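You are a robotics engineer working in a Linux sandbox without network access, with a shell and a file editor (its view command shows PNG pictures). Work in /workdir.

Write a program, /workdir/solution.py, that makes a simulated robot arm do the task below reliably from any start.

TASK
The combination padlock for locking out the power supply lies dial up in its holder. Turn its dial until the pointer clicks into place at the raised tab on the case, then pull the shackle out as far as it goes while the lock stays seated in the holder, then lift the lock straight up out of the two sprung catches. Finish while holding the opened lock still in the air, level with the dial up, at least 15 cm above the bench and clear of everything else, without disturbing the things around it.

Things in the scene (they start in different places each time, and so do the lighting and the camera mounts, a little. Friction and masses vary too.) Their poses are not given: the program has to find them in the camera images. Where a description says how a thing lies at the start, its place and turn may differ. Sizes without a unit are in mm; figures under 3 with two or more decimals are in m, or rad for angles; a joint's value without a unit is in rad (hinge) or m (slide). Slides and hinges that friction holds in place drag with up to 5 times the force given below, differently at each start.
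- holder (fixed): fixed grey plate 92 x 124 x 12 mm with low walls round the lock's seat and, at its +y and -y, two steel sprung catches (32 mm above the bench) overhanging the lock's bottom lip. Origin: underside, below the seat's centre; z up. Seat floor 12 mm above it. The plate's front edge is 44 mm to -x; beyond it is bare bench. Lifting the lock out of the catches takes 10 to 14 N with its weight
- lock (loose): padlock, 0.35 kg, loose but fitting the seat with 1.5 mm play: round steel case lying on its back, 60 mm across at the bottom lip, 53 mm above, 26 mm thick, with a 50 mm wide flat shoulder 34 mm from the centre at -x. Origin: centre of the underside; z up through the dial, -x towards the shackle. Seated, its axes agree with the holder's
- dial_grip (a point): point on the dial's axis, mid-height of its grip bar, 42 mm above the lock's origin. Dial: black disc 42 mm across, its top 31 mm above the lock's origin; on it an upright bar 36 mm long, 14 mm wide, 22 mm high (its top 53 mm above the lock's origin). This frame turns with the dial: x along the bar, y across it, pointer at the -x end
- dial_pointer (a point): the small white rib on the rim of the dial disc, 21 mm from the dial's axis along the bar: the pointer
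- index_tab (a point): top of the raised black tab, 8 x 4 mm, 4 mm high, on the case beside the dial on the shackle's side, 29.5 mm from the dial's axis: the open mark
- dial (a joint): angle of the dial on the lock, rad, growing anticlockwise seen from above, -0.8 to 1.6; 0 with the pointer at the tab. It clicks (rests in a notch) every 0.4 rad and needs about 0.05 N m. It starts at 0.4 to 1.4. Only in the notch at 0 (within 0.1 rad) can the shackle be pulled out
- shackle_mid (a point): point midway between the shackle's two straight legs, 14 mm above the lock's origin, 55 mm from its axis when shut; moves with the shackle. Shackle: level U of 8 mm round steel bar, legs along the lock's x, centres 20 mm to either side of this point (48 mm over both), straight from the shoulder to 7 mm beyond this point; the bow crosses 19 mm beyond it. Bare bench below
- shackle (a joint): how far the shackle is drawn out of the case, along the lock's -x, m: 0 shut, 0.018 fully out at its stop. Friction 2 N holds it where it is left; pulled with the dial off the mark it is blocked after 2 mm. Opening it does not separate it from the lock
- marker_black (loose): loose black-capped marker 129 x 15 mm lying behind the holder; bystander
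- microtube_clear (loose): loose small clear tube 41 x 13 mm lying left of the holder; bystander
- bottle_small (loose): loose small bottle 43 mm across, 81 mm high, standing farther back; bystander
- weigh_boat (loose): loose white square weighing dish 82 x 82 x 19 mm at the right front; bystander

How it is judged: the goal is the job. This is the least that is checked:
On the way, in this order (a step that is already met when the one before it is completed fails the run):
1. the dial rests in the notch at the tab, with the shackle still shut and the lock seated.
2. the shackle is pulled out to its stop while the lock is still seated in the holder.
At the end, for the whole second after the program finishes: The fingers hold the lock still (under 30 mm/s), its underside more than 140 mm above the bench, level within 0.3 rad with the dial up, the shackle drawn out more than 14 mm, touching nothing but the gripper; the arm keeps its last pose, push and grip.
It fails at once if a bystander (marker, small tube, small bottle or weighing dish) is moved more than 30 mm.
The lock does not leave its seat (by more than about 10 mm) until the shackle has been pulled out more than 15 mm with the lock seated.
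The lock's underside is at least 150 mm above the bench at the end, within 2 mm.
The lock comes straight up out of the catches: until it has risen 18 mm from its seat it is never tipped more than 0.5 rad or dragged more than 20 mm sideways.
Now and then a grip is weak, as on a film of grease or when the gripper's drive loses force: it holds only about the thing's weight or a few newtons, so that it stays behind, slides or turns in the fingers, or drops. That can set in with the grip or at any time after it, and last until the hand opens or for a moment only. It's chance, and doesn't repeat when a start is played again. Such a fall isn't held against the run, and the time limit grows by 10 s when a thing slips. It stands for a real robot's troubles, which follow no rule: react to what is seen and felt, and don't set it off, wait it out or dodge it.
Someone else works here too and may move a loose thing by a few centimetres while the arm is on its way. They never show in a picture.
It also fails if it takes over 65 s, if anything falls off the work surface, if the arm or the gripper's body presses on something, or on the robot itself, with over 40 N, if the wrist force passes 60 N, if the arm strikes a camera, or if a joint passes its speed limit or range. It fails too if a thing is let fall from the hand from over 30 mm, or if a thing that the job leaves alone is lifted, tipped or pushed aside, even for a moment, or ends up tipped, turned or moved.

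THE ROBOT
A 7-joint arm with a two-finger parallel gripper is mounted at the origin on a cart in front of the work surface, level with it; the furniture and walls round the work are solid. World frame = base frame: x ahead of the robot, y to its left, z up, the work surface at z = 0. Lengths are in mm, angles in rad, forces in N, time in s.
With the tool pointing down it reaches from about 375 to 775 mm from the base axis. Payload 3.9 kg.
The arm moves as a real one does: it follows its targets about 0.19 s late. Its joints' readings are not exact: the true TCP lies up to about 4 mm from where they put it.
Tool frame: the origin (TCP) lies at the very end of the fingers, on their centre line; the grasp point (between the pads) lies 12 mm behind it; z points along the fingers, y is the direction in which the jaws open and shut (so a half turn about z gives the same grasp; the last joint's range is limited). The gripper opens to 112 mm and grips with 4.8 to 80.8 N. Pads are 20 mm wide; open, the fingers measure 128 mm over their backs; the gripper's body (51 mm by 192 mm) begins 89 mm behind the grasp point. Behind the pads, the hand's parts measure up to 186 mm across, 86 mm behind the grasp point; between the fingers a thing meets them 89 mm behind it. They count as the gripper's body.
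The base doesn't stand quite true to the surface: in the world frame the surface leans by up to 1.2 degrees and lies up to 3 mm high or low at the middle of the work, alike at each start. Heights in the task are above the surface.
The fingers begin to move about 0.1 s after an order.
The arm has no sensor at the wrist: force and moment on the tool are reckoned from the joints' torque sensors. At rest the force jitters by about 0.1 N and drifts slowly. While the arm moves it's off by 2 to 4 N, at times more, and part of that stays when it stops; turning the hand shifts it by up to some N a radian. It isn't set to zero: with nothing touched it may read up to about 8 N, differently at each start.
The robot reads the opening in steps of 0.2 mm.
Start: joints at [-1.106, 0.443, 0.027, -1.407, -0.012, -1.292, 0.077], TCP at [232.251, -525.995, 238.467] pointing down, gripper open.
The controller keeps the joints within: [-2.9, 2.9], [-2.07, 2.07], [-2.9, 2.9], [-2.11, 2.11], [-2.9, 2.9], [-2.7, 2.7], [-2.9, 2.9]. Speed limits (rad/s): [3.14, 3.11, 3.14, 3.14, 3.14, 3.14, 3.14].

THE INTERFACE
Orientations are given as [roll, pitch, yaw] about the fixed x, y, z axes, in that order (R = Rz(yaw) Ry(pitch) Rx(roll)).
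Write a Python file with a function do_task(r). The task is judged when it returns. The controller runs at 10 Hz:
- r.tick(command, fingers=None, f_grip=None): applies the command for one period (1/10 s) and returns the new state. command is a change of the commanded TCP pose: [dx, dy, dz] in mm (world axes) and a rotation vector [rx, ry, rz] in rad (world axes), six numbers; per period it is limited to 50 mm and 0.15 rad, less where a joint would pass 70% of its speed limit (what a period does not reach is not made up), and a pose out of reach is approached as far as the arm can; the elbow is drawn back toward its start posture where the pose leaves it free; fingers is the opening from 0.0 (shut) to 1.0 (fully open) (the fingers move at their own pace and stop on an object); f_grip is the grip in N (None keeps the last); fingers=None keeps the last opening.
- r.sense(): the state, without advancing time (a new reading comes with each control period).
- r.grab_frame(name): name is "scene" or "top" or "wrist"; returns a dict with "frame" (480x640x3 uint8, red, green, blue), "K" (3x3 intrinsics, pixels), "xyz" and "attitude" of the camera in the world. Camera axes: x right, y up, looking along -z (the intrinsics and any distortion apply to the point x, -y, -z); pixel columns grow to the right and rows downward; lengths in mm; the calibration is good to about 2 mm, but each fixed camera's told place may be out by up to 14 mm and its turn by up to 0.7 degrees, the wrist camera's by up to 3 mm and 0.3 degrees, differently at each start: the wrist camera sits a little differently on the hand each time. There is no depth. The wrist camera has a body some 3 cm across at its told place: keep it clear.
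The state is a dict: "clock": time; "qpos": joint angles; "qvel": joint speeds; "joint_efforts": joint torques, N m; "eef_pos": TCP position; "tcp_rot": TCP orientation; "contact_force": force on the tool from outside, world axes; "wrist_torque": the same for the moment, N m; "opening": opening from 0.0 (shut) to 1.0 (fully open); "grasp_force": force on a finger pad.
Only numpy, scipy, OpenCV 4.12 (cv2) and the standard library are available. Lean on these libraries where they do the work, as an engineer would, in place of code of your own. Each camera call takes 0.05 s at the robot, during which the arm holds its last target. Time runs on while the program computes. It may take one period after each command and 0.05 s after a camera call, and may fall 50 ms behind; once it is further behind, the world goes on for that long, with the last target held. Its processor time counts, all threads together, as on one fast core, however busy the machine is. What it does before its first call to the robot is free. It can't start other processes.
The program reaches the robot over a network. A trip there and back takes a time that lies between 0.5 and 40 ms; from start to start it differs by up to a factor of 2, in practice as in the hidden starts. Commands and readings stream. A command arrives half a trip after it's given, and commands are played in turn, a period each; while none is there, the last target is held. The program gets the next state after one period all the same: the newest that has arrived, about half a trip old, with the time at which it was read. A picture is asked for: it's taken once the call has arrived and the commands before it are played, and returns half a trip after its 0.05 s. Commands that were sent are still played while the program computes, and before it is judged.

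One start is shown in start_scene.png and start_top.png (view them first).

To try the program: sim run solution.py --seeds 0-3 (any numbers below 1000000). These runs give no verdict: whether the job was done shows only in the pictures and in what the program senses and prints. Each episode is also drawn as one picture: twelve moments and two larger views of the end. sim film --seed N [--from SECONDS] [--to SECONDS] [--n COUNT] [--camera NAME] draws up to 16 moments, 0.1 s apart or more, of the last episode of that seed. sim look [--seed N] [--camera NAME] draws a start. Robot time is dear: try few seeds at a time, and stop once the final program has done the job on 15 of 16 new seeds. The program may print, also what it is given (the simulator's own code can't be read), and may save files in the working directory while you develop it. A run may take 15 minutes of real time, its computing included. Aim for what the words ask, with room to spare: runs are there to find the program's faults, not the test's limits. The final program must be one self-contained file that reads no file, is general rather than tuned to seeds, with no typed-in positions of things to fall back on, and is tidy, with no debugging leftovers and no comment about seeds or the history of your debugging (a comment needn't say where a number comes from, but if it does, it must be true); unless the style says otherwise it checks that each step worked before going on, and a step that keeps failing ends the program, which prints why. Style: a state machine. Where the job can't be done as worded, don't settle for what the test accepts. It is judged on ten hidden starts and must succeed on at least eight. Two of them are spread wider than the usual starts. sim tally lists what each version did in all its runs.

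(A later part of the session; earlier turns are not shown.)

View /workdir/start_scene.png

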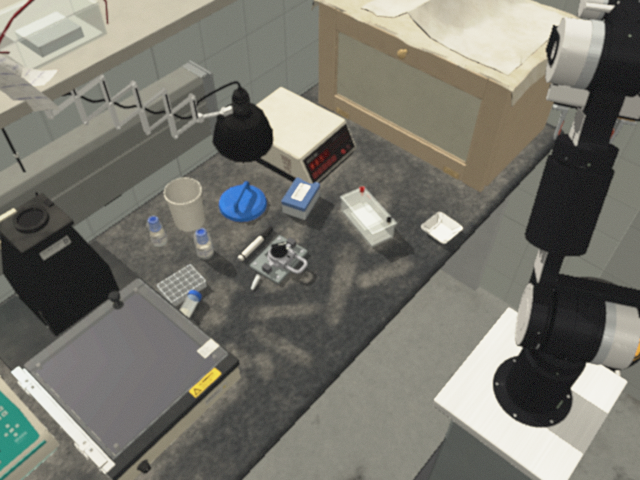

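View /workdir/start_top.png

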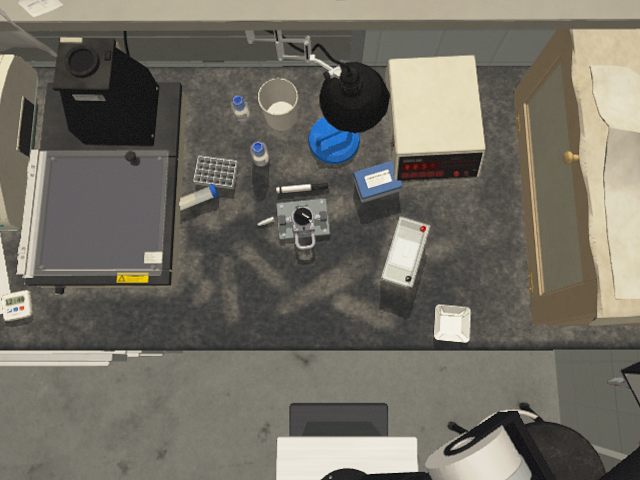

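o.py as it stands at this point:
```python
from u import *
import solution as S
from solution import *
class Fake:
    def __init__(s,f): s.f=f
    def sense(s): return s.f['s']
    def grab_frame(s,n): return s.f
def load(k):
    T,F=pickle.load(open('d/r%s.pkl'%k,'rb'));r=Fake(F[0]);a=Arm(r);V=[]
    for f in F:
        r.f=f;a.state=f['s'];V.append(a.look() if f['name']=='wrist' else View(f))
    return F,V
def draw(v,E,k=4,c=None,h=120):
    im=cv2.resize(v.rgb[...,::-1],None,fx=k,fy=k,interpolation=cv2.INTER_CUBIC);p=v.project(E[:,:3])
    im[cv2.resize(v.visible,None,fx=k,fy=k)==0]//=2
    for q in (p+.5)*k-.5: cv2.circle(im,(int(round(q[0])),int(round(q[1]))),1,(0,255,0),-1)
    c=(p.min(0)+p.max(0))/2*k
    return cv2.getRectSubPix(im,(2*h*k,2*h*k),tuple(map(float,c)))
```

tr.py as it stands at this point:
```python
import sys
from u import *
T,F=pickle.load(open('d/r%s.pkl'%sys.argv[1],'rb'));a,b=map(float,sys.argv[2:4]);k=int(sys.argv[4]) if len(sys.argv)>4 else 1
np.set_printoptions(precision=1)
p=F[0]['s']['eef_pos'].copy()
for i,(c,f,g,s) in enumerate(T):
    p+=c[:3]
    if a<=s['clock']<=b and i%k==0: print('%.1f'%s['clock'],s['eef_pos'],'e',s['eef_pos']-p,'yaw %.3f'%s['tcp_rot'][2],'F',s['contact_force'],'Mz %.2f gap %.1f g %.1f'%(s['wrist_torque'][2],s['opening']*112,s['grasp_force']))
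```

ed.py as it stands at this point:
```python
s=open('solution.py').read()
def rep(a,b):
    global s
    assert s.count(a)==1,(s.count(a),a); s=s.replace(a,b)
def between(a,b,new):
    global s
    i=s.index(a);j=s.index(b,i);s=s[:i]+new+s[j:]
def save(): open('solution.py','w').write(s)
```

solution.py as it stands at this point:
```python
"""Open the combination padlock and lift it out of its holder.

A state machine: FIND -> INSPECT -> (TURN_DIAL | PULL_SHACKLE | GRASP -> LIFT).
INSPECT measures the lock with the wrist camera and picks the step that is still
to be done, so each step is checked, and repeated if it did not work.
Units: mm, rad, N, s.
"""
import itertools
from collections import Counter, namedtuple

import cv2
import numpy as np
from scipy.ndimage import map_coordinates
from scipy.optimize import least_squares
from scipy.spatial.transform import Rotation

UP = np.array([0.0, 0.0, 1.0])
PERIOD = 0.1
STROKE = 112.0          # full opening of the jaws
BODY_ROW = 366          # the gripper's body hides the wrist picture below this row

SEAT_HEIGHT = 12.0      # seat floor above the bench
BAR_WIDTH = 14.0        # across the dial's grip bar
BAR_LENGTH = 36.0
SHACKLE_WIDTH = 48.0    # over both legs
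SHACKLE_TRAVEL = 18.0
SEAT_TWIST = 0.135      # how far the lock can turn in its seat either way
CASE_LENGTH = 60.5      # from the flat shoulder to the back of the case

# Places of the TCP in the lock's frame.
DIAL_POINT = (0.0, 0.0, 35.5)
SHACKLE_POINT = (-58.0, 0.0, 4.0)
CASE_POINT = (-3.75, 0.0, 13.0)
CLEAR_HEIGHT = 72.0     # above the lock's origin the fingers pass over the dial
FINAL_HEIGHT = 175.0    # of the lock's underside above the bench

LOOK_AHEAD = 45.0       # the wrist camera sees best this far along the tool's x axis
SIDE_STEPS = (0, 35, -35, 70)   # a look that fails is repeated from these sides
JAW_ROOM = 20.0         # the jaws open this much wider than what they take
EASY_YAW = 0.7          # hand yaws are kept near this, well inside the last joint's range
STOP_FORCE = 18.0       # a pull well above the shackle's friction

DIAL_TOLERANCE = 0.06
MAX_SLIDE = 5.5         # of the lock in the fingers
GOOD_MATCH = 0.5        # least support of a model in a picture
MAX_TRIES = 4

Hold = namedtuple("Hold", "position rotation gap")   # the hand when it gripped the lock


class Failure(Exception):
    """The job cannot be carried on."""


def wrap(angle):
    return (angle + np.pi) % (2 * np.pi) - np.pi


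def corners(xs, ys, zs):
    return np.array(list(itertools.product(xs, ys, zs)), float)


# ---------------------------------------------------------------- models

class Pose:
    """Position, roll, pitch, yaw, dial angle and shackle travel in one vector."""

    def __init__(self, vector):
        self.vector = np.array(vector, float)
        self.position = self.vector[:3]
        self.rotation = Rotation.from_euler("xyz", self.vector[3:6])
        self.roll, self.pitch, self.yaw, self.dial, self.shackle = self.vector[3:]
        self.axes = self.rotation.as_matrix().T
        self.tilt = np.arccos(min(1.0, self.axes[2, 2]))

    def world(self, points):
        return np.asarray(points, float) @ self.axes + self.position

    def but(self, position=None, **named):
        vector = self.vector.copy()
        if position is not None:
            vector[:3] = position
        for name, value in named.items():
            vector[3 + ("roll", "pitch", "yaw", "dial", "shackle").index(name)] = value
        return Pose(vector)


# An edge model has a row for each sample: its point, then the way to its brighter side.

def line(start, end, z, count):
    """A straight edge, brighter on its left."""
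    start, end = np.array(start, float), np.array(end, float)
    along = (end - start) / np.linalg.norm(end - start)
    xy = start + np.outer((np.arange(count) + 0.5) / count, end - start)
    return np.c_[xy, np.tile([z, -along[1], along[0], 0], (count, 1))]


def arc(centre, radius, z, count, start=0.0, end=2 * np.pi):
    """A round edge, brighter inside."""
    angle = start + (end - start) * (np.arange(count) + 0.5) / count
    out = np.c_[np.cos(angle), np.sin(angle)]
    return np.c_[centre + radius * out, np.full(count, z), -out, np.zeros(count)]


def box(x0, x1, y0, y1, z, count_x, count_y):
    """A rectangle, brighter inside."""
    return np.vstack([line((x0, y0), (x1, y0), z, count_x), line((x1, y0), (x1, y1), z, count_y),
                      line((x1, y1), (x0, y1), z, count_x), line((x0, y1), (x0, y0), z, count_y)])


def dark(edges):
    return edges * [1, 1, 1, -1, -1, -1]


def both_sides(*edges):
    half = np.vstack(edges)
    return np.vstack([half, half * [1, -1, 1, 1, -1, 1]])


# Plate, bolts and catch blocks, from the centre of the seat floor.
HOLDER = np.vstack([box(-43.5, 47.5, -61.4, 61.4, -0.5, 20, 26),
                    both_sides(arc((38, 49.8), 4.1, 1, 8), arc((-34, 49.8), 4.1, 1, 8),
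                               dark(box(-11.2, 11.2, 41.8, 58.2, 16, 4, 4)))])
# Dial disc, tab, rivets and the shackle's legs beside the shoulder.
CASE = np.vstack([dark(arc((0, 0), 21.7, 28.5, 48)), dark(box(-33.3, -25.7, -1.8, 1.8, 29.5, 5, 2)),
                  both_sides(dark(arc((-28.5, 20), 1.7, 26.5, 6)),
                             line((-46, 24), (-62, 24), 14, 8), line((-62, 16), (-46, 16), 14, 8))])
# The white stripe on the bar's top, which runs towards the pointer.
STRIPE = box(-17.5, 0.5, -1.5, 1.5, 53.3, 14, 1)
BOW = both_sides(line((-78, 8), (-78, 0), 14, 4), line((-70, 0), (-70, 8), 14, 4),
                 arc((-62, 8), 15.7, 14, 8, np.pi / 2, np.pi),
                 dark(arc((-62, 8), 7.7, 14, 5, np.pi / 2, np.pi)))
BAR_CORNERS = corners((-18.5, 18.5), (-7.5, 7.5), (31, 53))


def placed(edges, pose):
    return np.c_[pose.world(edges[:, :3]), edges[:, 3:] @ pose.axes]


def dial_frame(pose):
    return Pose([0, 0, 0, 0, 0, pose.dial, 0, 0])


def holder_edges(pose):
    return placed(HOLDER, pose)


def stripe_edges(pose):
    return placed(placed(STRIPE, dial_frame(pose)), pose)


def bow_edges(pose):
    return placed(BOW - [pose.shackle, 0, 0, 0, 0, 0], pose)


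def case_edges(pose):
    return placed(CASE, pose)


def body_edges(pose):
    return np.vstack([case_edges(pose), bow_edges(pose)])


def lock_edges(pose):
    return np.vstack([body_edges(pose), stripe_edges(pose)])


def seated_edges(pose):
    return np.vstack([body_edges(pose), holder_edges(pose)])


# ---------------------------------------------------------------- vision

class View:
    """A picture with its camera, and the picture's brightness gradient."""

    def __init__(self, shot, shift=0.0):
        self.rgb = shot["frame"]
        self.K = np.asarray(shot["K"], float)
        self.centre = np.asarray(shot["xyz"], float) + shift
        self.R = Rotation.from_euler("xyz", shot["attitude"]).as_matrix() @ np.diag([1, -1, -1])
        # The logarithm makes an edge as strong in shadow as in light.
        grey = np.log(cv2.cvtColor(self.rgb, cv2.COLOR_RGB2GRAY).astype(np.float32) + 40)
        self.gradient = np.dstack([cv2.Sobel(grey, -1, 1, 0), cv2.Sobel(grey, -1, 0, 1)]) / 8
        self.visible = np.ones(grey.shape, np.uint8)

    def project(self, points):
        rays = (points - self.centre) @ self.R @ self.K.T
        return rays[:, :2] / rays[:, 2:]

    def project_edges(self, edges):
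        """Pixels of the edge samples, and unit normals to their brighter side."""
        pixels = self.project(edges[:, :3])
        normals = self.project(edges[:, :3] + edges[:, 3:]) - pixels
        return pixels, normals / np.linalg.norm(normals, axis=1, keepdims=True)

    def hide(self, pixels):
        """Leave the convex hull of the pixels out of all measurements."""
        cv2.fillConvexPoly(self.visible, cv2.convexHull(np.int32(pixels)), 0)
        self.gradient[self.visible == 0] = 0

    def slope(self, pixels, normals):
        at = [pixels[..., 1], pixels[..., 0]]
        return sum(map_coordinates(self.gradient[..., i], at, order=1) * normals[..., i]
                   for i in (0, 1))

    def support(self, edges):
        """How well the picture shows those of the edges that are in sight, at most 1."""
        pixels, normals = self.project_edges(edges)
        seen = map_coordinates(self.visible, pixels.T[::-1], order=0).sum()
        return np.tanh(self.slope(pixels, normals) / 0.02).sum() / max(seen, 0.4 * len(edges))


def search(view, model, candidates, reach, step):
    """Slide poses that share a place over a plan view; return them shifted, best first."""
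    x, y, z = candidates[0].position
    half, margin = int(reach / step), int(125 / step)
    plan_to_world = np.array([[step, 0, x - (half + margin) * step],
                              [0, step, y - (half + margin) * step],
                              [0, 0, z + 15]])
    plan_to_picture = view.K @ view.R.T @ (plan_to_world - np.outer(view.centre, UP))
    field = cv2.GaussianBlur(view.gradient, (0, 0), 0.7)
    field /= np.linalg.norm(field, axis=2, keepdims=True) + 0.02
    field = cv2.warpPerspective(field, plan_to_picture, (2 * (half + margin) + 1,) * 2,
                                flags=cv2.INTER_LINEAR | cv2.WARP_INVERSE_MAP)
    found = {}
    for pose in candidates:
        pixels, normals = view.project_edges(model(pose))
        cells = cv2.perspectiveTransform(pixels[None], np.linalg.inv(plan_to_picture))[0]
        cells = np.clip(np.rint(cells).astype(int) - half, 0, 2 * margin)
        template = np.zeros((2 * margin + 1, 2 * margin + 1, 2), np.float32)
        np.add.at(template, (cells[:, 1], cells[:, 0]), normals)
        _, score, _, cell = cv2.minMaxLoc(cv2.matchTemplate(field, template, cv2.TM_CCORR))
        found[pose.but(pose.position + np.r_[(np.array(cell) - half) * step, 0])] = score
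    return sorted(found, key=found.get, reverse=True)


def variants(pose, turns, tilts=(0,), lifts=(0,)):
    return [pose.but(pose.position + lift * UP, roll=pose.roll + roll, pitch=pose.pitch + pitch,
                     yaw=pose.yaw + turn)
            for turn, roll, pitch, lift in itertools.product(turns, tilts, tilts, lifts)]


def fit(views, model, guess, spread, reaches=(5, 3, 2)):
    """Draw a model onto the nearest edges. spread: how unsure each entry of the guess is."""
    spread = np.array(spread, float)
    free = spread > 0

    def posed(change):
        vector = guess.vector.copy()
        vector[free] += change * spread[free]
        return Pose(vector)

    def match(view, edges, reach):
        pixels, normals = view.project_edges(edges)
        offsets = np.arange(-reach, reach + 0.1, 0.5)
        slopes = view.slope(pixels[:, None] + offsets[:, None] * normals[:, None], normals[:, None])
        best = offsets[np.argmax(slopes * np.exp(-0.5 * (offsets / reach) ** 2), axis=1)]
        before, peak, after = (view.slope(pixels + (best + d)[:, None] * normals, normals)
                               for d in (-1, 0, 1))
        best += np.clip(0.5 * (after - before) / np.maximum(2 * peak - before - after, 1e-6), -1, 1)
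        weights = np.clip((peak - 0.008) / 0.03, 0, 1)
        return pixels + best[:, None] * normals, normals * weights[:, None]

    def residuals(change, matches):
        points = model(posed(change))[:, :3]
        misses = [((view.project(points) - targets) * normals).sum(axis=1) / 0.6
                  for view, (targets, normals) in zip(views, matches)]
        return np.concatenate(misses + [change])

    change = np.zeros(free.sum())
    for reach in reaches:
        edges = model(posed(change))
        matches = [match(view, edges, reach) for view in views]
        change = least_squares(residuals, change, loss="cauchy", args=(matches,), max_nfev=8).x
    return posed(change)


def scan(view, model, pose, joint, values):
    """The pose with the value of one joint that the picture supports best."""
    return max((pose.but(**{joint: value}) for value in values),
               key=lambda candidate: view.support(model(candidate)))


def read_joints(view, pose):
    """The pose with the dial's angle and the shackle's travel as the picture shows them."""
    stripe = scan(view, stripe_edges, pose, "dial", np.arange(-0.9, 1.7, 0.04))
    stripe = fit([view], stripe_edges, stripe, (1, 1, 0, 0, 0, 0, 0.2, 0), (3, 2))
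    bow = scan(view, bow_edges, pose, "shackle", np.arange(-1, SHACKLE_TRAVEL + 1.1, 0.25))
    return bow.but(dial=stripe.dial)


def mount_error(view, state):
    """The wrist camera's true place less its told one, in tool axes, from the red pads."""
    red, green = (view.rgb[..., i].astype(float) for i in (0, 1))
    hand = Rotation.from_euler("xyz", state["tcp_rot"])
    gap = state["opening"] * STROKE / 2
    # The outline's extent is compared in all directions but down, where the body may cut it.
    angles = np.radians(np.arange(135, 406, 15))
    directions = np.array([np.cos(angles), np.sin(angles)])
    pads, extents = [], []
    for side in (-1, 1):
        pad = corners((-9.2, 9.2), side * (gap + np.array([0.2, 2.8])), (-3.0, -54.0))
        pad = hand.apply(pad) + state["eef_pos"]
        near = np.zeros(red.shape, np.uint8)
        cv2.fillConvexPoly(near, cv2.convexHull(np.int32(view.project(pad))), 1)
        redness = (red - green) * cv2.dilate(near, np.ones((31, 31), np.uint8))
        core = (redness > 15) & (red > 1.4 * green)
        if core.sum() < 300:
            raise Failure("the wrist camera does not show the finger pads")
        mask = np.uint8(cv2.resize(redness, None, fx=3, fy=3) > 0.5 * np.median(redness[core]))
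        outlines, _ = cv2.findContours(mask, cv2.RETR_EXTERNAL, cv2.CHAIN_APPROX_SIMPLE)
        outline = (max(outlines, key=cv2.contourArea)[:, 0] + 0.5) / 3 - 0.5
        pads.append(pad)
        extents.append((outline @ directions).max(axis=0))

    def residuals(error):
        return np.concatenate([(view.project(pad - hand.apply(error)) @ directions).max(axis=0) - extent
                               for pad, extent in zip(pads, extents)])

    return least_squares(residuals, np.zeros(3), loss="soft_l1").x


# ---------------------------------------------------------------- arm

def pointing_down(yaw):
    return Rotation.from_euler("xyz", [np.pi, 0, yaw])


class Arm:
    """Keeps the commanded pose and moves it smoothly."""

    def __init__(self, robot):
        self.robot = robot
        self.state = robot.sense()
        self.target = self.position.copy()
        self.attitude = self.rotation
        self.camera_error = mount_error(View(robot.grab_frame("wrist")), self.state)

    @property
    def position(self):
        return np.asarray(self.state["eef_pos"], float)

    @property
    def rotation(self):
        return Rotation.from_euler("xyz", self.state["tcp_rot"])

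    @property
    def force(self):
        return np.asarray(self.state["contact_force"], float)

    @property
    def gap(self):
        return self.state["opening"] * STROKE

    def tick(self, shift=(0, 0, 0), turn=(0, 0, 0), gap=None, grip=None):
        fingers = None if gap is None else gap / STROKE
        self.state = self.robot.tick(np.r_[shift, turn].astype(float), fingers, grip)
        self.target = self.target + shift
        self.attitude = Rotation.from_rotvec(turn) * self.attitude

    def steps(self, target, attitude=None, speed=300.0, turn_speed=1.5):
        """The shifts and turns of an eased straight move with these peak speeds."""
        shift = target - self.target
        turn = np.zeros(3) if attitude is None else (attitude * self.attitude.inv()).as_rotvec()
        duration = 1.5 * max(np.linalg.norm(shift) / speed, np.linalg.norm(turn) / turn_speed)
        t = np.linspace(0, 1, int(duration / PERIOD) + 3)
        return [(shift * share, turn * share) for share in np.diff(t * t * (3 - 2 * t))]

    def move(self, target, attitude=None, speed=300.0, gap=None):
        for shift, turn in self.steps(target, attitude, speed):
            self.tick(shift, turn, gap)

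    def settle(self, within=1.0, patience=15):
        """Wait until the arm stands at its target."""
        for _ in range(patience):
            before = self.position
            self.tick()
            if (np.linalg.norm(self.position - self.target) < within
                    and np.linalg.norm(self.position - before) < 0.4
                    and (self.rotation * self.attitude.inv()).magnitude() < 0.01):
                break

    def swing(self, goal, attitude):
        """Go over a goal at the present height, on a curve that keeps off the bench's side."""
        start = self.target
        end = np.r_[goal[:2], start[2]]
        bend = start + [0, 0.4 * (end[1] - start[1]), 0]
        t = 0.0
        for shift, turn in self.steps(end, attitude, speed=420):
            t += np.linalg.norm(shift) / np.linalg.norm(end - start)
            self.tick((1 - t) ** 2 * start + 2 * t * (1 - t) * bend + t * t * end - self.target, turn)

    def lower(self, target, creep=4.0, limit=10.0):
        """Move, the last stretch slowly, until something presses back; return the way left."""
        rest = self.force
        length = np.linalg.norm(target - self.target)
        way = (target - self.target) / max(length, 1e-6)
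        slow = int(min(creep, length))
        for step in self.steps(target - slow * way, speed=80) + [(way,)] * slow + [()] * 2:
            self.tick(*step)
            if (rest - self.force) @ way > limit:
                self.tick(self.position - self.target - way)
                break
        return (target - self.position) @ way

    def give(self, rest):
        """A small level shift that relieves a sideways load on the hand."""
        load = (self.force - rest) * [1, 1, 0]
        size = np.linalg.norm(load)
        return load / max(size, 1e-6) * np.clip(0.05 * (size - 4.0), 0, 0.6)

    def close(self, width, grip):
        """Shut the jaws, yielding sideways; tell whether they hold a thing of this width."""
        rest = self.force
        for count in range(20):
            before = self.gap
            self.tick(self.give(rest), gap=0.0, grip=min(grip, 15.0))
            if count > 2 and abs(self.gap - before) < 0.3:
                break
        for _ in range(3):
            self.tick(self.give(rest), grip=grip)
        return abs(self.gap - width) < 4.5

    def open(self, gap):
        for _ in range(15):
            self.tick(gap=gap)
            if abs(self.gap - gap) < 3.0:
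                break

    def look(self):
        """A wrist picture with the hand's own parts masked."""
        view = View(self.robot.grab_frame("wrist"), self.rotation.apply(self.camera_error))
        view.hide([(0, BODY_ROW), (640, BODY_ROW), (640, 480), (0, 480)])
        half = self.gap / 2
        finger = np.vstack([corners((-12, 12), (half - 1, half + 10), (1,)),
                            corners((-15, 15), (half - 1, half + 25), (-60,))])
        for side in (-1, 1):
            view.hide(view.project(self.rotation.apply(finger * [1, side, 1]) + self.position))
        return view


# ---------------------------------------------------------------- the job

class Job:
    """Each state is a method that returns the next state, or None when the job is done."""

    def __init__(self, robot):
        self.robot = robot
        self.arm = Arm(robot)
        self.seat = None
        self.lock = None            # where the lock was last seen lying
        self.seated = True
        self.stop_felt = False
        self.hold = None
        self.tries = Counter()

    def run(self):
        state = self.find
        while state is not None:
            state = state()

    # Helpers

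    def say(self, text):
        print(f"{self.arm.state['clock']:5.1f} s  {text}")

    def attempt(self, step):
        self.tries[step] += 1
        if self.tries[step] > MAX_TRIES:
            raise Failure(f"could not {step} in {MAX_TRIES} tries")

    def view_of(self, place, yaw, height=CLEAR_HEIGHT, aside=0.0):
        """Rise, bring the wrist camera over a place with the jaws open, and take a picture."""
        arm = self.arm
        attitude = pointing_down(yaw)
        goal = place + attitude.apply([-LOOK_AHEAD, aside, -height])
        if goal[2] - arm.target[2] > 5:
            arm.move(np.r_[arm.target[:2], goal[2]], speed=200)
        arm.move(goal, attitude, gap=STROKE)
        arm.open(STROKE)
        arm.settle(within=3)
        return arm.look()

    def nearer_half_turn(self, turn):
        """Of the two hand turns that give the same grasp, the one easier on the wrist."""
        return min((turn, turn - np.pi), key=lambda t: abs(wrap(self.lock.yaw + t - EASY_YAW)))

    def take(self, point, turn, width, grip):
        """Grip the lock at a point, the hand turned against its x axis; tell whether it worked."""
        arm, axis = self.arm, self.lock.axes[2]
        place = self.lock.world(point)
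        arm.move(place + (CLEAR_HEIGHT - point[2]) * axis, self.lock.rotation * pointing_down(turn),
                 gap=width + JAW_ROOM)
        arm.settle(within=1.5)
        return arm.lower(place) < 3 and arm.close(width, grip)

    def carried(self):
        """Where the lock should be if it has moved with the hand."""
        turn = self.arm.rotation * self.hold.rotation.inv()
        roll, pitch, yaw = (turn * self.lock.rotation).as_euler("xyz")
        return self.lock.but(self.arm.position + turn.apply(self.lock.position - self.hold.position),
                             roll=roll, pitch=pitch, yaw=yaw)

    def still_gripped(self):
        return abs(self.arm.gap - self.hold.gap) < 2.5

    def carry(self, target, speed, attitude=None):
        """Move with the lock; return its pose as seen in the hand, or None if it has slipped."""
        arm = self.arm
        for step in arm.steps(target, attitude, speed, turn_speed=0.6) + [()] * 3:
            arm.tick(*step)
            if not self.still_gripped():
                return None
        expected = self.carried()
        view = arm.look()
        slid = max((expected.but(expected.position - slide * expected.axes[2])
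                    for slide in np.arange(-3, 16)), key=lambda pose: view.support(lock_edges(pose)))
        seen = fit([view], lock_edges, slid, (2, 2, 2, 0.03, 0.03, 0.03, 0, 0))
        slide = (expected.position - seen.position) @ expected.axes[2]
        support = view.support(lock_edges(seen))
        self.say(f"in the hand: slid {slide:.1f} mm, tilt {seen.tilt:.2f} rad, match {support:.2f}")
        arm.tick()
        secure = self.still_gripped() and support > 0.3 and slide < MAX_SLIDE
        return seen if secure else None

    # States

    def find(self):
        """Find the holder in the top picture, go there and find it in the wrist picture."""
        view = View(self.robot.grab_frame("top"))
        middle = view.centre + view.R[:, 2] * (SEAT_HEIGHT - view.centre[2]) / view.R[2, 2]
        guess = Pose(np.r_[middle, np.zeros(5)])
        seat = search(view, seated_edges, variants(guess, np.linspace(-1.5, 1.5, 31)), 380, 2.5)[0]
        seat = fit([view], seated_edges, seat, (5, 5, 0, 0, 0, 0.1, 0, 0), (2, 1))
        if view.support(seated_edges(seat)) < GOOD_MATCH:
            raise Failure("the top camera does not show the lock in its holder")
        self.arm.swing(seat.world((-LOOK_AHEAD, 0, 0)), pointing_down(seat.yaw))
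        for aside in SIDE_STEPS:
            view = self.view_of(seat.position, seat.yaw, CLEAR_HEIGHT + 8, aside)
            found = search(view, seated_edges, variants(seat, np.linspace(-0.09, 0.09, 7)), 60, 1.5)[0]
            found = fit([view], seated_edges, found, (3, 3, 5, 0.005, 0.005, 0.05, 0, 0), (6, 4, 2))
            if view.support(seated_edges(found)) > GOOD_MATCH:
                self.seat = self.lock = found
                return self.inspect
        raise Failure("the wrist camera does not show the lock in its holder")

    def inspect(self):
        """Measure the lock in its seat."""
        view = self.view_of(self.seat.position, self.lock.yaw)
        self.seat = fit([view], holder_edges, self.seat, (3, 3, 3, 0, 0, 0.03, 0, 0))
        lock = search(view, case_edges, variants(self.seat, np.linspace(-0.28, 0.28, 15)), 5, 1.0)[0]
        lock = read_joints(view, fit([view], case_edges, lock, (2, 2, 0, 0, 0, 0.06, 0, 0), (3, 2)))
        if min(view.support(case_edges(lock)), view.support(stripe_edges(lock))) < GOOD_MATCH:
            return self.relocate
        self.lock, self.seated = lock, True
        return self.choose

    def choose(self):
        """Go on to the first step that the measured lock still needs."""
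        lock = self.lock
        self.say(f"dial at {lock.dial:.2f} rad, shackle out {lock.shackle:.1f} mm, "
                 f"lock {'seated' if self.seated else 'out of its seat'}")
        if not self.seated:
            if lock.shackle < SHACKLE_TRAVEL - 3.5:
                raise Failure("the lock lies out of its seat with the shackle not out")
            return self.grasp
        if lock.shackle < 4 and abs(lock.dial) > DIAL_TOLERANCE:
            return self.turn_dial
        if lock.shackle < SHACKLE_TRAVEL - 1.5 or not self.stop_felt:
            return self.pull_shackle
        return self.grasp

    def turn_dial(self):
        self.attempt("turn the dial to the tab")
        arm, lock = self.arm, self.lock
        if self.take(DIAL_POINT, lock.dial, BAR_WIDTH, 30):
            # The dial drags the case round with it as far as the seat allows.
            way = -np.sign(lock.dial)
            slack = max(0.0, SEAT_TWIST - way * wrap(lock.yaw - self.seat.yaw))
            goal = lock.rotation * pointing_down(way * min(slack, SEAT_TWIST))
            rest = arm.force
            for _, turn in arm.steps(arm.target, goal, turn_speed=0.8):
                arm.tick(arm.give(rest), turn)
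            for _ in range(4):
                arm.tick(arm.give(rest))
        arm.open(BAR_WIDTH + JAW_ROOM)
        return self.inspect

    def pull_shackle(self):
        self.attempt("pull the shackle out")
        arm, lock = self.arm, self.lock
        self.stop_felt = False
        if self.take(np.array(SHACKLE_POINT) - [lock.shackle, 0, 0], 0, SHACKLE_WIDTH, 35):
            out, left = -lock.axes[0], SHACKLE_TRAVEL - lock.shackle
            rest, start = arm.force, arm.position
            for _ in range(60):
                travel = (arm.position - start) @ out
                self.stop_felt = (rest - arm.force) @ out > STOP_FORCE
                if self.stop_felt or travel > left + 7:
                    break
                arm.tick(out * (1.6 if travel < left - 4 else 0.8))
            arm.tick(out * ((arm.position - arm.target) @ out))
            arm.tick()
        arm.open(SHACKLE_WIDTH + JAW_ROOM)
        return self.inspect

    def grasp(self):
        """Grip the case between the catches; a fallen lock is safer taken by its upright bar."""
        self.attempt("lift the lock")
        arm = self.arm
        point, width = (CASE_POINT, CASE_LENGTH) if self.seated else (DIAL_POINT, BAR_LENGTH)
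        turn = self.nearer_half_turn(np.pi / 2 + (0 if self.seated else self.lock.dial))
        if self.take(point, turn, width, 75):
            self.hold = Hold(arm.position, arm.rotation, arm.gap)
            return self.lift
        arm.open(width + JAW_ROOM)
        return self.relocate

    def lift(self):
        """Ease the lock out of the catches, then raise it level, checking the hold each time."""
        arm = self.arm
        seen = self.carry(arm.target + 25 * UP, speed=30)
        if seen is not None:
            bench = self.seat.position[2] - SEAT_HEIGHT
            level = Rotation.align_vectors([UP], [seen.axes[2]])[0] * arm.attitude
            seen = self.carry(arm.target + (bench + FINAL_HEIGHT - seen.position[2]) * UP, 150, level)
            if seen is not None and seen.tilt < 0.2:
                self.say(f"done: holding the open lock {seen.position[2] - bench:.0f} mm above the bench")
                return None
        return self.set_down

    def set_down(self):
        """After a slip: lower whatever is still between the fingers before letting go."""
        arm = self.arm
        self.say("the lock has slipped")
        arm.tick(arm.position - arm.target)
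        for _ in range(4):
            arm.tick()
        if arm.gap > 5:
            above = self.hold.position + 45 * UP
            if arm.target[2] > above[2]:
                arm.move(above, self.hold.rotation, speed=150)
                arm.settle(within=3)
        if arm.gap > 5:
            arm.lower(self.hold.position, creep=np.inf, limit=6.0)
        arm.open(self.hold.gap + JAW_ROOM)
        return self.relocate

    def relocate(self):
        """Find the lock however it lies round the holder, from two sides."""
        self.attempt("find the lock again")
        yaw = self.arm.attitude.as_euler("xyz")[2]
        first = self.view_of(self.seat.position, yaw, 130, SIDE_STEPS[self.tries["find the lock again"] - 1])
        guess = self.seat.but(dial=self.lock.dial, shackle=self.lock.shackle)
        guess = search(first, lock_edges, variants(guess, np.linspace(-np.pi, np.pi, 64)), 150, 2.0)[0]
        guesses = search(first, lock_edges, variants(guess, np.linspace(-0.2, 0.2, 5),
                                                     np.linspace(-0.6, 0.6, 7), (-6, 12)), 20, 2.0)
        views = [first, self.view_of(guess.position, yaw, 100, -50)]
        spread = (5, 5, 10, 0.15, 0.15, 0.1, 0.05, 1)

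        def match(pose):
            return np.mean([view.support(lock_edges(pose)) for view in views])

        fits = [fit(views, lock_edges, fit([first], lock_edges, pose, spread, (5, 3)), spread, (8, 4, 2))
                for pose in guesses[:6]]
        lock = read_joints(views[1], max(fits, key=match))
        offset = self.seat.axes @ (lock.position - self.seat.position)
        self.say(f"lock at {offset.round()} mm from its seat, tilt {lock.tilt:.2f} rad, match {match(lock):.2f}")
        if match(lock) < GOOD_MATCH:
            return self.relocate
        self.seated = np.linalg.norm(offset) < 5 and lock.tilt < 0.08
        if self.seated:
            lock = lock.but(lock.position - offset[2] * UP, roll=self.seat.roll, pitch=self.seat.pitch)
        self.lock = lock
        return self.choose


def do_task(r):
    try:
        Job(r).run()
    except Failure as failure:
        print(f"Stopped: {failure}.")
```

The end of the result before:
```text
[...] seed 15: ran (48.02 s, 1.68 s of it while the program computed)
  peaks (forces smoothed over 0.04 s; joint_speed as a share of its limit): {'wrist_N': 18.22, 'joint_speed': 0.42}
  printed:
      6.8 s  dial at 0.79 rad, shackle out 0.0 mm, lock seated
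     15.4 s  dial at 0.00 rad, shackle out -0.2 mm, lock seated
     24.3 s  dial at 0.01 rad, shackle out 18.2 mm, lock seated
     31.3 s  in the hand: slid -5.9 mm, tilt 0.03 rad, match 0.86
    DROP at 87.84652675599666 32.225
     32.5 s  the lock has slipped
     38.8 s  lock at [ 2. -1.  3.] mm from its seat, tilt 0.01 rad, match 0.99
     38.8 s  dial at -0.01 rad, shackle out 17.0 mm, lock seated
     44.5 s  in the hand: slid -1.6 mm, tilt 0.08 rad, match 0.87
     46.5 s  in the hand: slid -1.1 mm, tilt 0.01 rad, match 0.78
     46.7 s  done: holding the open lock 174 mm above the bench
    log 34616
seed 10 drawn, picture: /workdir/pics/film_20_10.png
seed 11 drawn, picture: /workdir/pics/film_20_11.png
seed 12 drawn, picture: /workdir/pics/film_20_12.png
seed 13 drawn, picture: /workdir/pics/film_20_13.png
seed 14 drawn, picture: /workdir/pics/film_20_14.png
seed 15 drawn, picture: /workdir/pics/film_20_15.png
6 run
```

```bash
cd /workdir; cat > rp.py <<'E'
# replay of a recorded run through the solution
from o import *
class Rep:
    def __init__(s,k): s.T,s.F=pickle.load(open('d/r%s.pkl'%k,'rb'));s.i=s.j=0
    def sense(s): return s.F[0]['s']
    def tick(s,*a): s.i+=1;return s.T[s.i-1][3]
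    def grab_frame(s,n): s.j+=1;return s.F[s.j-1]
if __name__=='__main__':
    import sys
    ims=[];of=S.fit
    def f(views,model,g,sp,*a):
        p=of(views,model,g,sp,*a)
        if model is lock_edges and sp[3]==.03:
            a=J.arm;tl=lambda q:a.rotation.inv().apply(q.position-a.position)
            print('   tool: exp',tl(J.carried()),'seen',tl(p),(a.rotation.inv()*p.rotation).as_euler('xyz'),'cam',a.camera_error,'seat',J.seat.vector[:6])
            if not hasattr(J,'d'): J.d=1;ims.append(draw(views[0],lock_edges(p),k=3,h=130))
        return p
    S.fit=f
    for k in sys.argv[1:]:
        J=Job(Rep(k));J.say=lambda t:0;print(k);J.run()
    cv2.imwrite('m.png',np.vstack([np.hstack(ims[:2]),np.hstack(ims[2:4])]))
E
python3 rp.py 37506 35619 34533 34616; python3 tr.py 34616 28 31.5
```

View /workdir/m.png

```text
37506
   tool: exp [ 0.512  3.514 13.156] seen [ 0.209  3.742 14.038] [-3.133  0.006  1.57 ] cam [ 0.671  1.567 -2.   ] seat [553.695 132.464  15.537   0.015   0.018  -0.46 ]
   tool: exp [ 0.269 -0.362 36.125] seen [ 0.165 -0.517 37.022] [-3.141 -0.004  1.581] cam [ 0.671  1.567 -2.   ] seat [553.695 132.464  15.537   0.015   0.018  -0.46 ]
   tool: exp [ 0.269 -0.362 36.125] seen [-0.24  -0.394 37.953] [-3.142 -0.003  1.591] cam [ 0.671  1.567 -2.   ] seat [553.695 132.464  15.537   0.015   0.018  -0.46 ]
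35619
   tool: exp [ 0.43   3.759 13.162] seen [4.361 5.284 8.787] [-3.125  0.027  1.526] cam [-0.992 -2.004  0.494] seat [599.35   81.673  15.938   0.011   0.001  -0.158]
   tool: exp [ 0.254 -0.262 35.774] seen [ 4.303  1.405 32.325] [-3.126  0.017  1.537] cam [-0.992 -2.004  0.494] seat [599.35   81.673  15.938   0.011   0.001  -0.158]
   tool: exp [ 0.254 -0.262 35.774] seen [ 3.996  1.23  32.92 ] [-3.126  0.014  1.541] cam [-0.992 -2.004  0.494] seat [599.35   81.673  15.938   0.011   0.001  -0.158]
34533
   tool: exp [ 0.366  4.045 13.242] seen [3.052 5.493 8.309] [-3.133  0.036  1.517] cam [ 0.161 -1.01   0.058] seat [511.559 185.925  16.86    0.009   0.003   0.656]
   tool: exp [ 0.408 -0.237 36.156] seen [ 3.919  1.415 33.677] [-3.133  0.014  1.541] cam [ 0.161 -1.01   0.058] seat [511.559 185.925  16.86    0.009   0.003   0.656]
   tool: exp [ 0.408 -0.237 36.156] seen [ 4.71   1.319 33.278] [-3.123  0.021  1.532] cam [ 0.161 -1.01   0.058] seat [511.559 185.925  16.86    0.009   0.003   0.656]
34616
   tool: exp [ 0.488  3.672 13.079] seen [4.443 5.727 7.138] [-3.138  0.039  1.52 ] cam [-1.414  2.427  1.506] seat [508.079 256.923  16.386   0.019   0.024  -0.396]
   tool: exp [-0.329  4.107 13.594] seen [ 3.088  4.409 12.04 ] [-3.089 -0.004  1.557] cam [-1.414  2.427  1.506] seat [508.079 256.923  16.386   0.019   0.024  -0.396]
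   tool: exp [-0.329  4.107 13.594] seen [ 2.764  3.973 12.457] [-3.094 -0.004  1.556] cam [-1.414  2.427  1.506] seat [508.079 256.923  16.386   0.019   0.024  -0.396]
28.0 [506.6 257.1  49.9] e [ 0.5 -0.5 12.4] yaw 1.054 F [-1.9 -2.4  2.8] Mz 0.29 gap 80.5 g 0.0
28.1 [506.3 257.2  44.2] e [ 0.3 -0.5  9.6] yaw 1.054 F [-2.1 -1.9  0.3] Mz 0.31 gap 80.5 g 0.0
28.2 [506.2 257.3  39.6] e [ 0.1 -0.5  6.1] yaw 1.054 F [-3.  -2.7  0.4] Mz 0.44 gap 80.5 g 0.0
28.3 [506.1 257.3  36.5] e [ 0.  -0.5  4. ] yaw 1.054 F [-2.6 -2.6  0.8] Mz 0.39 gap 80.5 g 0.0
28.4 [506.1 257.4  34.7] e [ 0.1 -0.4  3.2] yaw 1.054 F [-3.7 -2.7  0.7] Mz 0.54 gap 80.5 g 0.0
28.5 [506.  257.4  33.4] e [-0.  -0.4  3. ] yaw 1.054 F [-3.2 -3.8  1. ] Mz 0.50 gap 80.5 g 0.0
28.6 [505.8 257.3  32.3] e [-0.2 -0.6  2.8] yaw 1.054 F [-3.7 -2.7  1.7] Mz 0.54 gap 80.5 g 0.0
28.7 [505.6 257.2  31.1] e [-0.4 -0.7  1.6] yaw 1.054 F [-3.8 -3.   1.5] Mz 0.56 gap 80.5 g 0.0
28.8 [505.2 257.   30.1] e [-0.8 -0.8  0.7] yaw 1.054 F [-3.  -2.8  1. ] Mz 0.45 gap 80.5 g 0.0
28.9 [504.8 256.8  29.6] e [-1.2 -1.1  0.1] yaw 1.054 F [-3.2 -3.   0.6] Mz 0.49 gap 80.5 g 0.0
29.0 [504.4 256.5  29.3] e [-1.6 -1.3 -0.2] yaw 1.054 F [-3.5 -3.1 -0.2] Mz 0.53 gap 76.2 g 0.0
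29.1 [504.4 256.6  29.3] e [-1.6 -1.3 -0.2] yaw 1.054 F [-3.6 -3.5  0.4] Mz 0.53 gap 64.9 g 0.0
29.2 [505.4 256.7  29.4] e [-0.6 -1.1 -0. ] yaw 1.054 F [-3.7 -5.  -0.8] Mz 0.60 gap 60.1 g 15.0
29.3 [505.5 256.8  29.5] e [-0.5 -1.  -0. ] yaw 1.054 F [-4.9 -5.7 -1.6] Mz 0.63 gap 60.1 g 15.0
29.4 [505.6 256.9  29.5] e [-0.4 -0.9  0. ] yaw 1.054 F [-5.6 -6.  -2.3] Mz 0.65 gap 59.7 g 74.9
29.5 [505.7 257.1  29.5] e [-0.3 -0.7  0. ] yaw 1.054 F [-5.5 -5.9 -3.6] Mz 0.64 gap 59.7 g 74.9
29.6 [505.8 257.4  29.5] e [-0.2 -0.5  0.1] yaw 1.054 F [-5.6 -5.9 -5. ] Mz 0.65 gap 59.7 g 74.9
29.7 [506.  257.5  29.6] e [-0.1 -0.4 -0.3] yaw 1.054 F [-5.5 -6.1 -5.6] Mz 0.63 gap 59.7 g 74.9
29.8 [506.2 257.5  29.7] e [ 0.1 -0.3 -1.1] yaw 1.054 F [-5.3 -6.1 -5.8] Mz 0.60 gap 59.7 g 74.9
29.9 [506.2 257.3  30.1] e [ 0.2 -0.6 -2.3] yaw 1.054 F [-4.9 -6.2 -6.2] Mz 0.57 gap 59.7 g 74.9
30.0 [505.9 257.1  30.6] e [-0.1 -0.7 -3.8] yaw 1.054 F [-4.9 -6.  -5.7] Mz 0.59 gap 59.7 g 74.9
30.1 [505.6 257.1  31.1] e [-0.4 -0.7 -5.7] yaw 1.054 F [-4.3 -5.1 -6.6] Mz 0.57 gap 59.7 g 74.9
30.2 [505.5 257.2  31.7] e [-0.5 -0.6 -7.6] yaw 1.054 F [-2.6 -4.2 -6.6] Mz 0.49 gap 59.7 g 74.9
30.3 [505.4 257.2  33.7] e [-0.6 -0.7 -8.3] yaw 1.054 F [-2.5 -5.1 -5.5] Mz 0.50 gap 59.7 g 74.9
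30.4 [505.3 257.3  37.3] e [-0.8 -0.6 -7.4] yaw 1.054 F [-4.5 -3.8 -5.1] Mz 0.55 gap 59.7 g 74.9
30.5 [506.1 257.9  41.4] e [ 0.1  0.  -5.8] yaw 1.054 F [-4.1 -2.8 -3.1] Mz 0.59 gap 59.7 g 74.9
30.6 [506.6 258.4  44.8] e [ 0.6  0.6 -4.7] yaw 1.055 F [-3.6 -2.9 -2.9] Mz 0.55 gap 59.7 g 74.9
30.7 [506.4 258.2  47.4] e [ 0.4  0.4 -4.1] yaw 1.055 F [-3.  -2.5 -2.3] Mz 0.44 gap 59.7 g 74.9
30.8 [506.3 257.9  49.7] e [ 0.3  0.1 -3.4] yaw 1.054 F [-3.3 -3.  -3.2] Mz 0.48 gap 59.7 g 74.9
30.9 [506.3 257.7  51.7] e [ 0.2 -0.1 -2.4] yaw 1.054 F [-3.2 -3.  -2.3] Mz 0.49 gap 59.7 g 74.9
31.0 [506.2 257.6  53.2] e [ 0.2 -0.2 -1.2] yaw 1.054 F [-3.6 -2.3 -3.1] Mz 0.54 gap 59.7 g 74.9
31.1 [506.2 257.6  54.3] e [ 0.2 -0.2 -0.1] yaw 1.054 F [-3.5 -1.3 -3.2] Mz 0.51 gap 59.7 g 74.9
31.2 [506.2 257.5  54.8] e [ 0.1 -0.3  0.3] yaw 1.054 F [-3.5 -1.3 -2.9] Mz 0.52 gap 59.7 g 74.9
31.3 [506.1 257.5  55. ] e [ 0.1 -0.3  0.5] yaw 1.054 F [-3.3 -1.4 -2.8] Mz 0.50 gap 59.7 g 74.9
```

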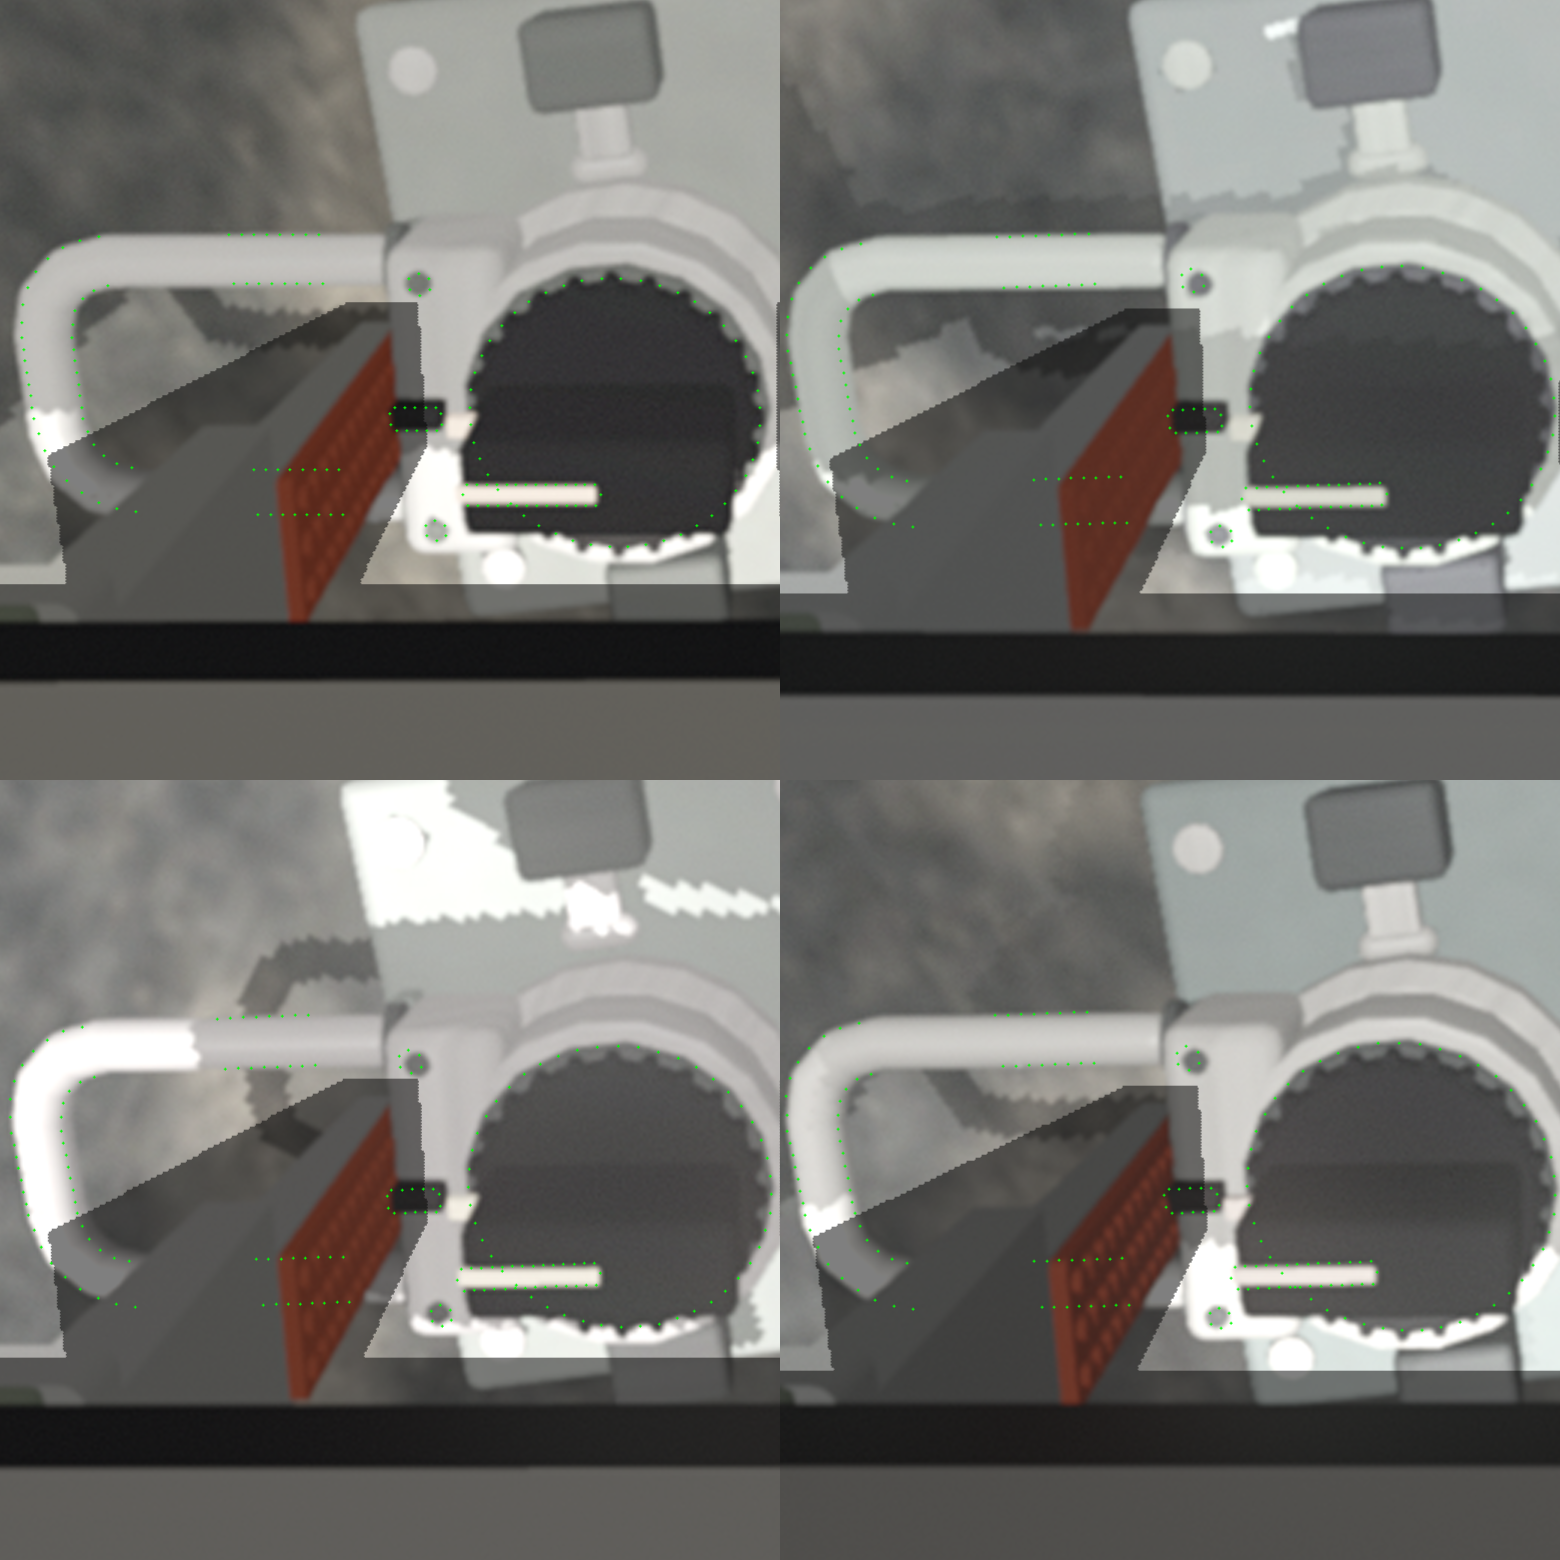

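```bash
cd /workdir; cp solution.py old.py; cat > t3.py <<'E'
import old
from rp import Rep
import pickle
C=[];of=old.fit
def f(views,model,g,sp,*a):
    p=of(views,model,g,sp,*a)
    for v in views:v.rgb=None if 0 else v.rgb
    C.append((k,views,model.__name__,g.vector,sp,a,p.vector));return p
old.fit=f
for k in (37506,34435,37329,35619,34533,34616):
    J=old.Job(Rep(k));J.say=lambda t:0;J.run()
import solution as S,numpy as np,time
t=time.time()
for k,V,m,g,sp,a,p in C:
    M=getattr(S,m);q=S.fit(V,M,S.Pose(g),sp,*a)
    s0,s1=[np.mean([v.support(M(x)) for v in V]) for x in (S.Pose(p),q)]
    if sp[3]==.03 or (abs(s0-s1)>.04 and (sp[3]!=.15 or len(V)==2)) or sp[3]==.005: print(k,m,sp[3],'%.2f %.2f'%(s0,s1),(p-g)[:6],(q.vector-g)[:6])
print(time.time()-t)
E
cat > e3.py <<'E'
from ed import *
rep("""        weights = np.clip((peak - 0.008) / 0.03, 0, 1)
""","""        # Faint edges count less, and so do those far from where the model has them.
        weights = np.clip((peak - 0.008) / 0.03, 0, 1) / np.hypot(1, 3 * best / reach)
""")
rep("    for reach in reaches:\n","    for reach in np.repeat(reaches, 2):\n")
rep("""least_squares(residuals, change, loss="cauchy", args=(matches,), max_nfev=8).x""","""least_squares(residuals, change, method="lm", ftol=1e-2, args=(matches,)).x""")
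save()
E
python3 e3.py; python3 t3.py
```

```text
37506 seated_edges 0.005 0.89 0.90 [ 0.105 -1.441  4.086  0.015  0.018 -0.011] [ 0.1   -1.398  4.051  0.011  0.009 -0.01 ]
37506 lock_edges 0.03 0.87 0.89 [ 0.026 -0.381  0.108  0.009 -0.006  0.   ] [-0.175 -0.187  0.168  0.009  0.008 -0.001]
37506 lock_edges 0.15 0.96 0.85 [ 0.545 -1.177  0.543 -0.032 -0.052 -0.007] [ 0.789 -1.664  1.886 -0.053 -0.076 -0.006]
37506 lock_edges 0.03 0.99 0.99 [-0.227 -0.184 -0.868  0.002  0.004  0.001] [-0.166 -0.143 -0.94   0.004  0.005  0.002]
37506 lock_edges 0.03 1.00 0.99 [-0.31  -0.404 -0.827  0.002  0.002 -0.009] [-0.27  -0.28  -0.669  0.003  0.004 -0.008]
34435 seated_edges 0.005 0.91 0.91 [-0.534 -1.09   2.97   0.016  0.01  -0.016] [-0.539 -1.098  2.927  0.012  0.007 -0.016]
34435 lock_edges 0.03 0.88 0.88 [0.641 0.168 2.014 0.    0.003 0.008] [ 0.513  0.112  1.868 -0.001  0.002  0.006]
34435 lock_edges 0.03 0.98 0.97 [-0.397 -0.228 -2.688  0.001  0.006 -0.002] [-0.206 -0.142 -2.429  0.003  0.005  0.   ]
34435 lock_edges 0.03 0.96 0.96 [-1.077 -0.441 -3.175  0.003  0.013 -0.005] [-0.966 -0.402 -2.995  0.004  0.011 -0.004]
37329 seated_edges 0.005 0.91 0.91 [ 0.694 -0.304  4.229  0.021  0.011 -0.01 ] [ 0.683 -0.336  4.221  0.015  0.008 -0.009]
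37329 lock_edges 0.03 0.90 0.92 [ 0.977  0.226  1.825 -0.003 -0.007  0.017] [ 2.012  1.865  4.277  0.006 -0.026  0.04 ]
37329 lock_edges 0.03 0.90 0.89 [-0.342 -1.085 -0.031 -0.01   0.012 -0.011] [2.336 1.658 3.018 0.006 0.003 0.022]
37329 lock_edges 0.03 0.95 0.98 [-0.17  -0.329 -0.945  0.002  0.02  -0.007] [ 2.083  1.322  2.884  0.016 -0.     0.021]
35619 seated_edges 0.005 0.90 0.90 [0.756 0.381 4.339 0.011 0.001 0.016] [0.771 0.368 4.388 0.009 0.004 0.017]
35619 lock_edges 0.03 0.85 0.87 [ 2.516  3.311  5.42   0.018 -0.027  0.044] [ 2.217  2.814  4.857  0.013 -0.023  0.038]
35619 lock_edges 0.15 0.78 0.93 [-1.135  0.243 -3.281 -0.003  0.015 -0.003] [-2.16   0.76  -3.599 -0.003  0.058 -0.008]
35619 lock_edges 0.03 0.98 0.97 [ 3.334  3.896  4.752  0.012 -0.009  0.043] [ 2.894  3.301  3.888  0.01  -0.003  0.035]
35619 lock_edges 0.03 0.95 0.95 [ 3.211  2.608  4.764  0.017 -0.013  0.037] [ 2.762  2.291  3.768  0.016 -0.006  0.032]
34533 seated_edges 0.005 0.92 0.91 [0.525 1.151 5.791 0.009 0.003 0.006] [0.532 1.138 5.839 0.008 0.003 0.006]
34533 lock_edges 0.03 0.88 0.89 [-0.021  3.018  3.958  0.01  -0.037  0.053] [ 0.051  2.72   3.648  0.008 -0.035  0.05 ]
34533 lock_edges 0.03 0.97 0.97 [-0.292  4.594  4.89   0.005 -0.008  0.034] [-0.355  4.145  3.916  0.008 -0.002  0.032]
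34533 lock_edges 0.03 0.97 0.97 [ 0.439  4.624  4.815  0.021 -0.021  0.042] [ 0.361  4.105  3.972  0.019 -0.014  0.036]
34616 seated_edges 0.005 0.90 0.91 [0.723 0.148 5.266 0.019 0.024 0.013] [0.735 0.126 5.391 0.013 0.014 0.014]
34616 lock_edges 0.03 0.86 0.89 [ 3.815  2.22   6.969  0.006 -0.04   0.05 ] [ 3.113  1.77   5.685  0.005 -0.031  0.042]
34616 lock_edges 0.03 0.87 0.88 [1.943 2.792 1.616 0.055 0.004 0.015] [ 2.608  3.241  2.919  0.055 -0.006  0.024]
34616 lock_edges 0.03 0.78 0.79 [1.417 2.816 0.971 0.05  0.006 0.015] [ 2.536  3.767  2.94   0.052 -0.008  0.032]
1.6710467338562012
```

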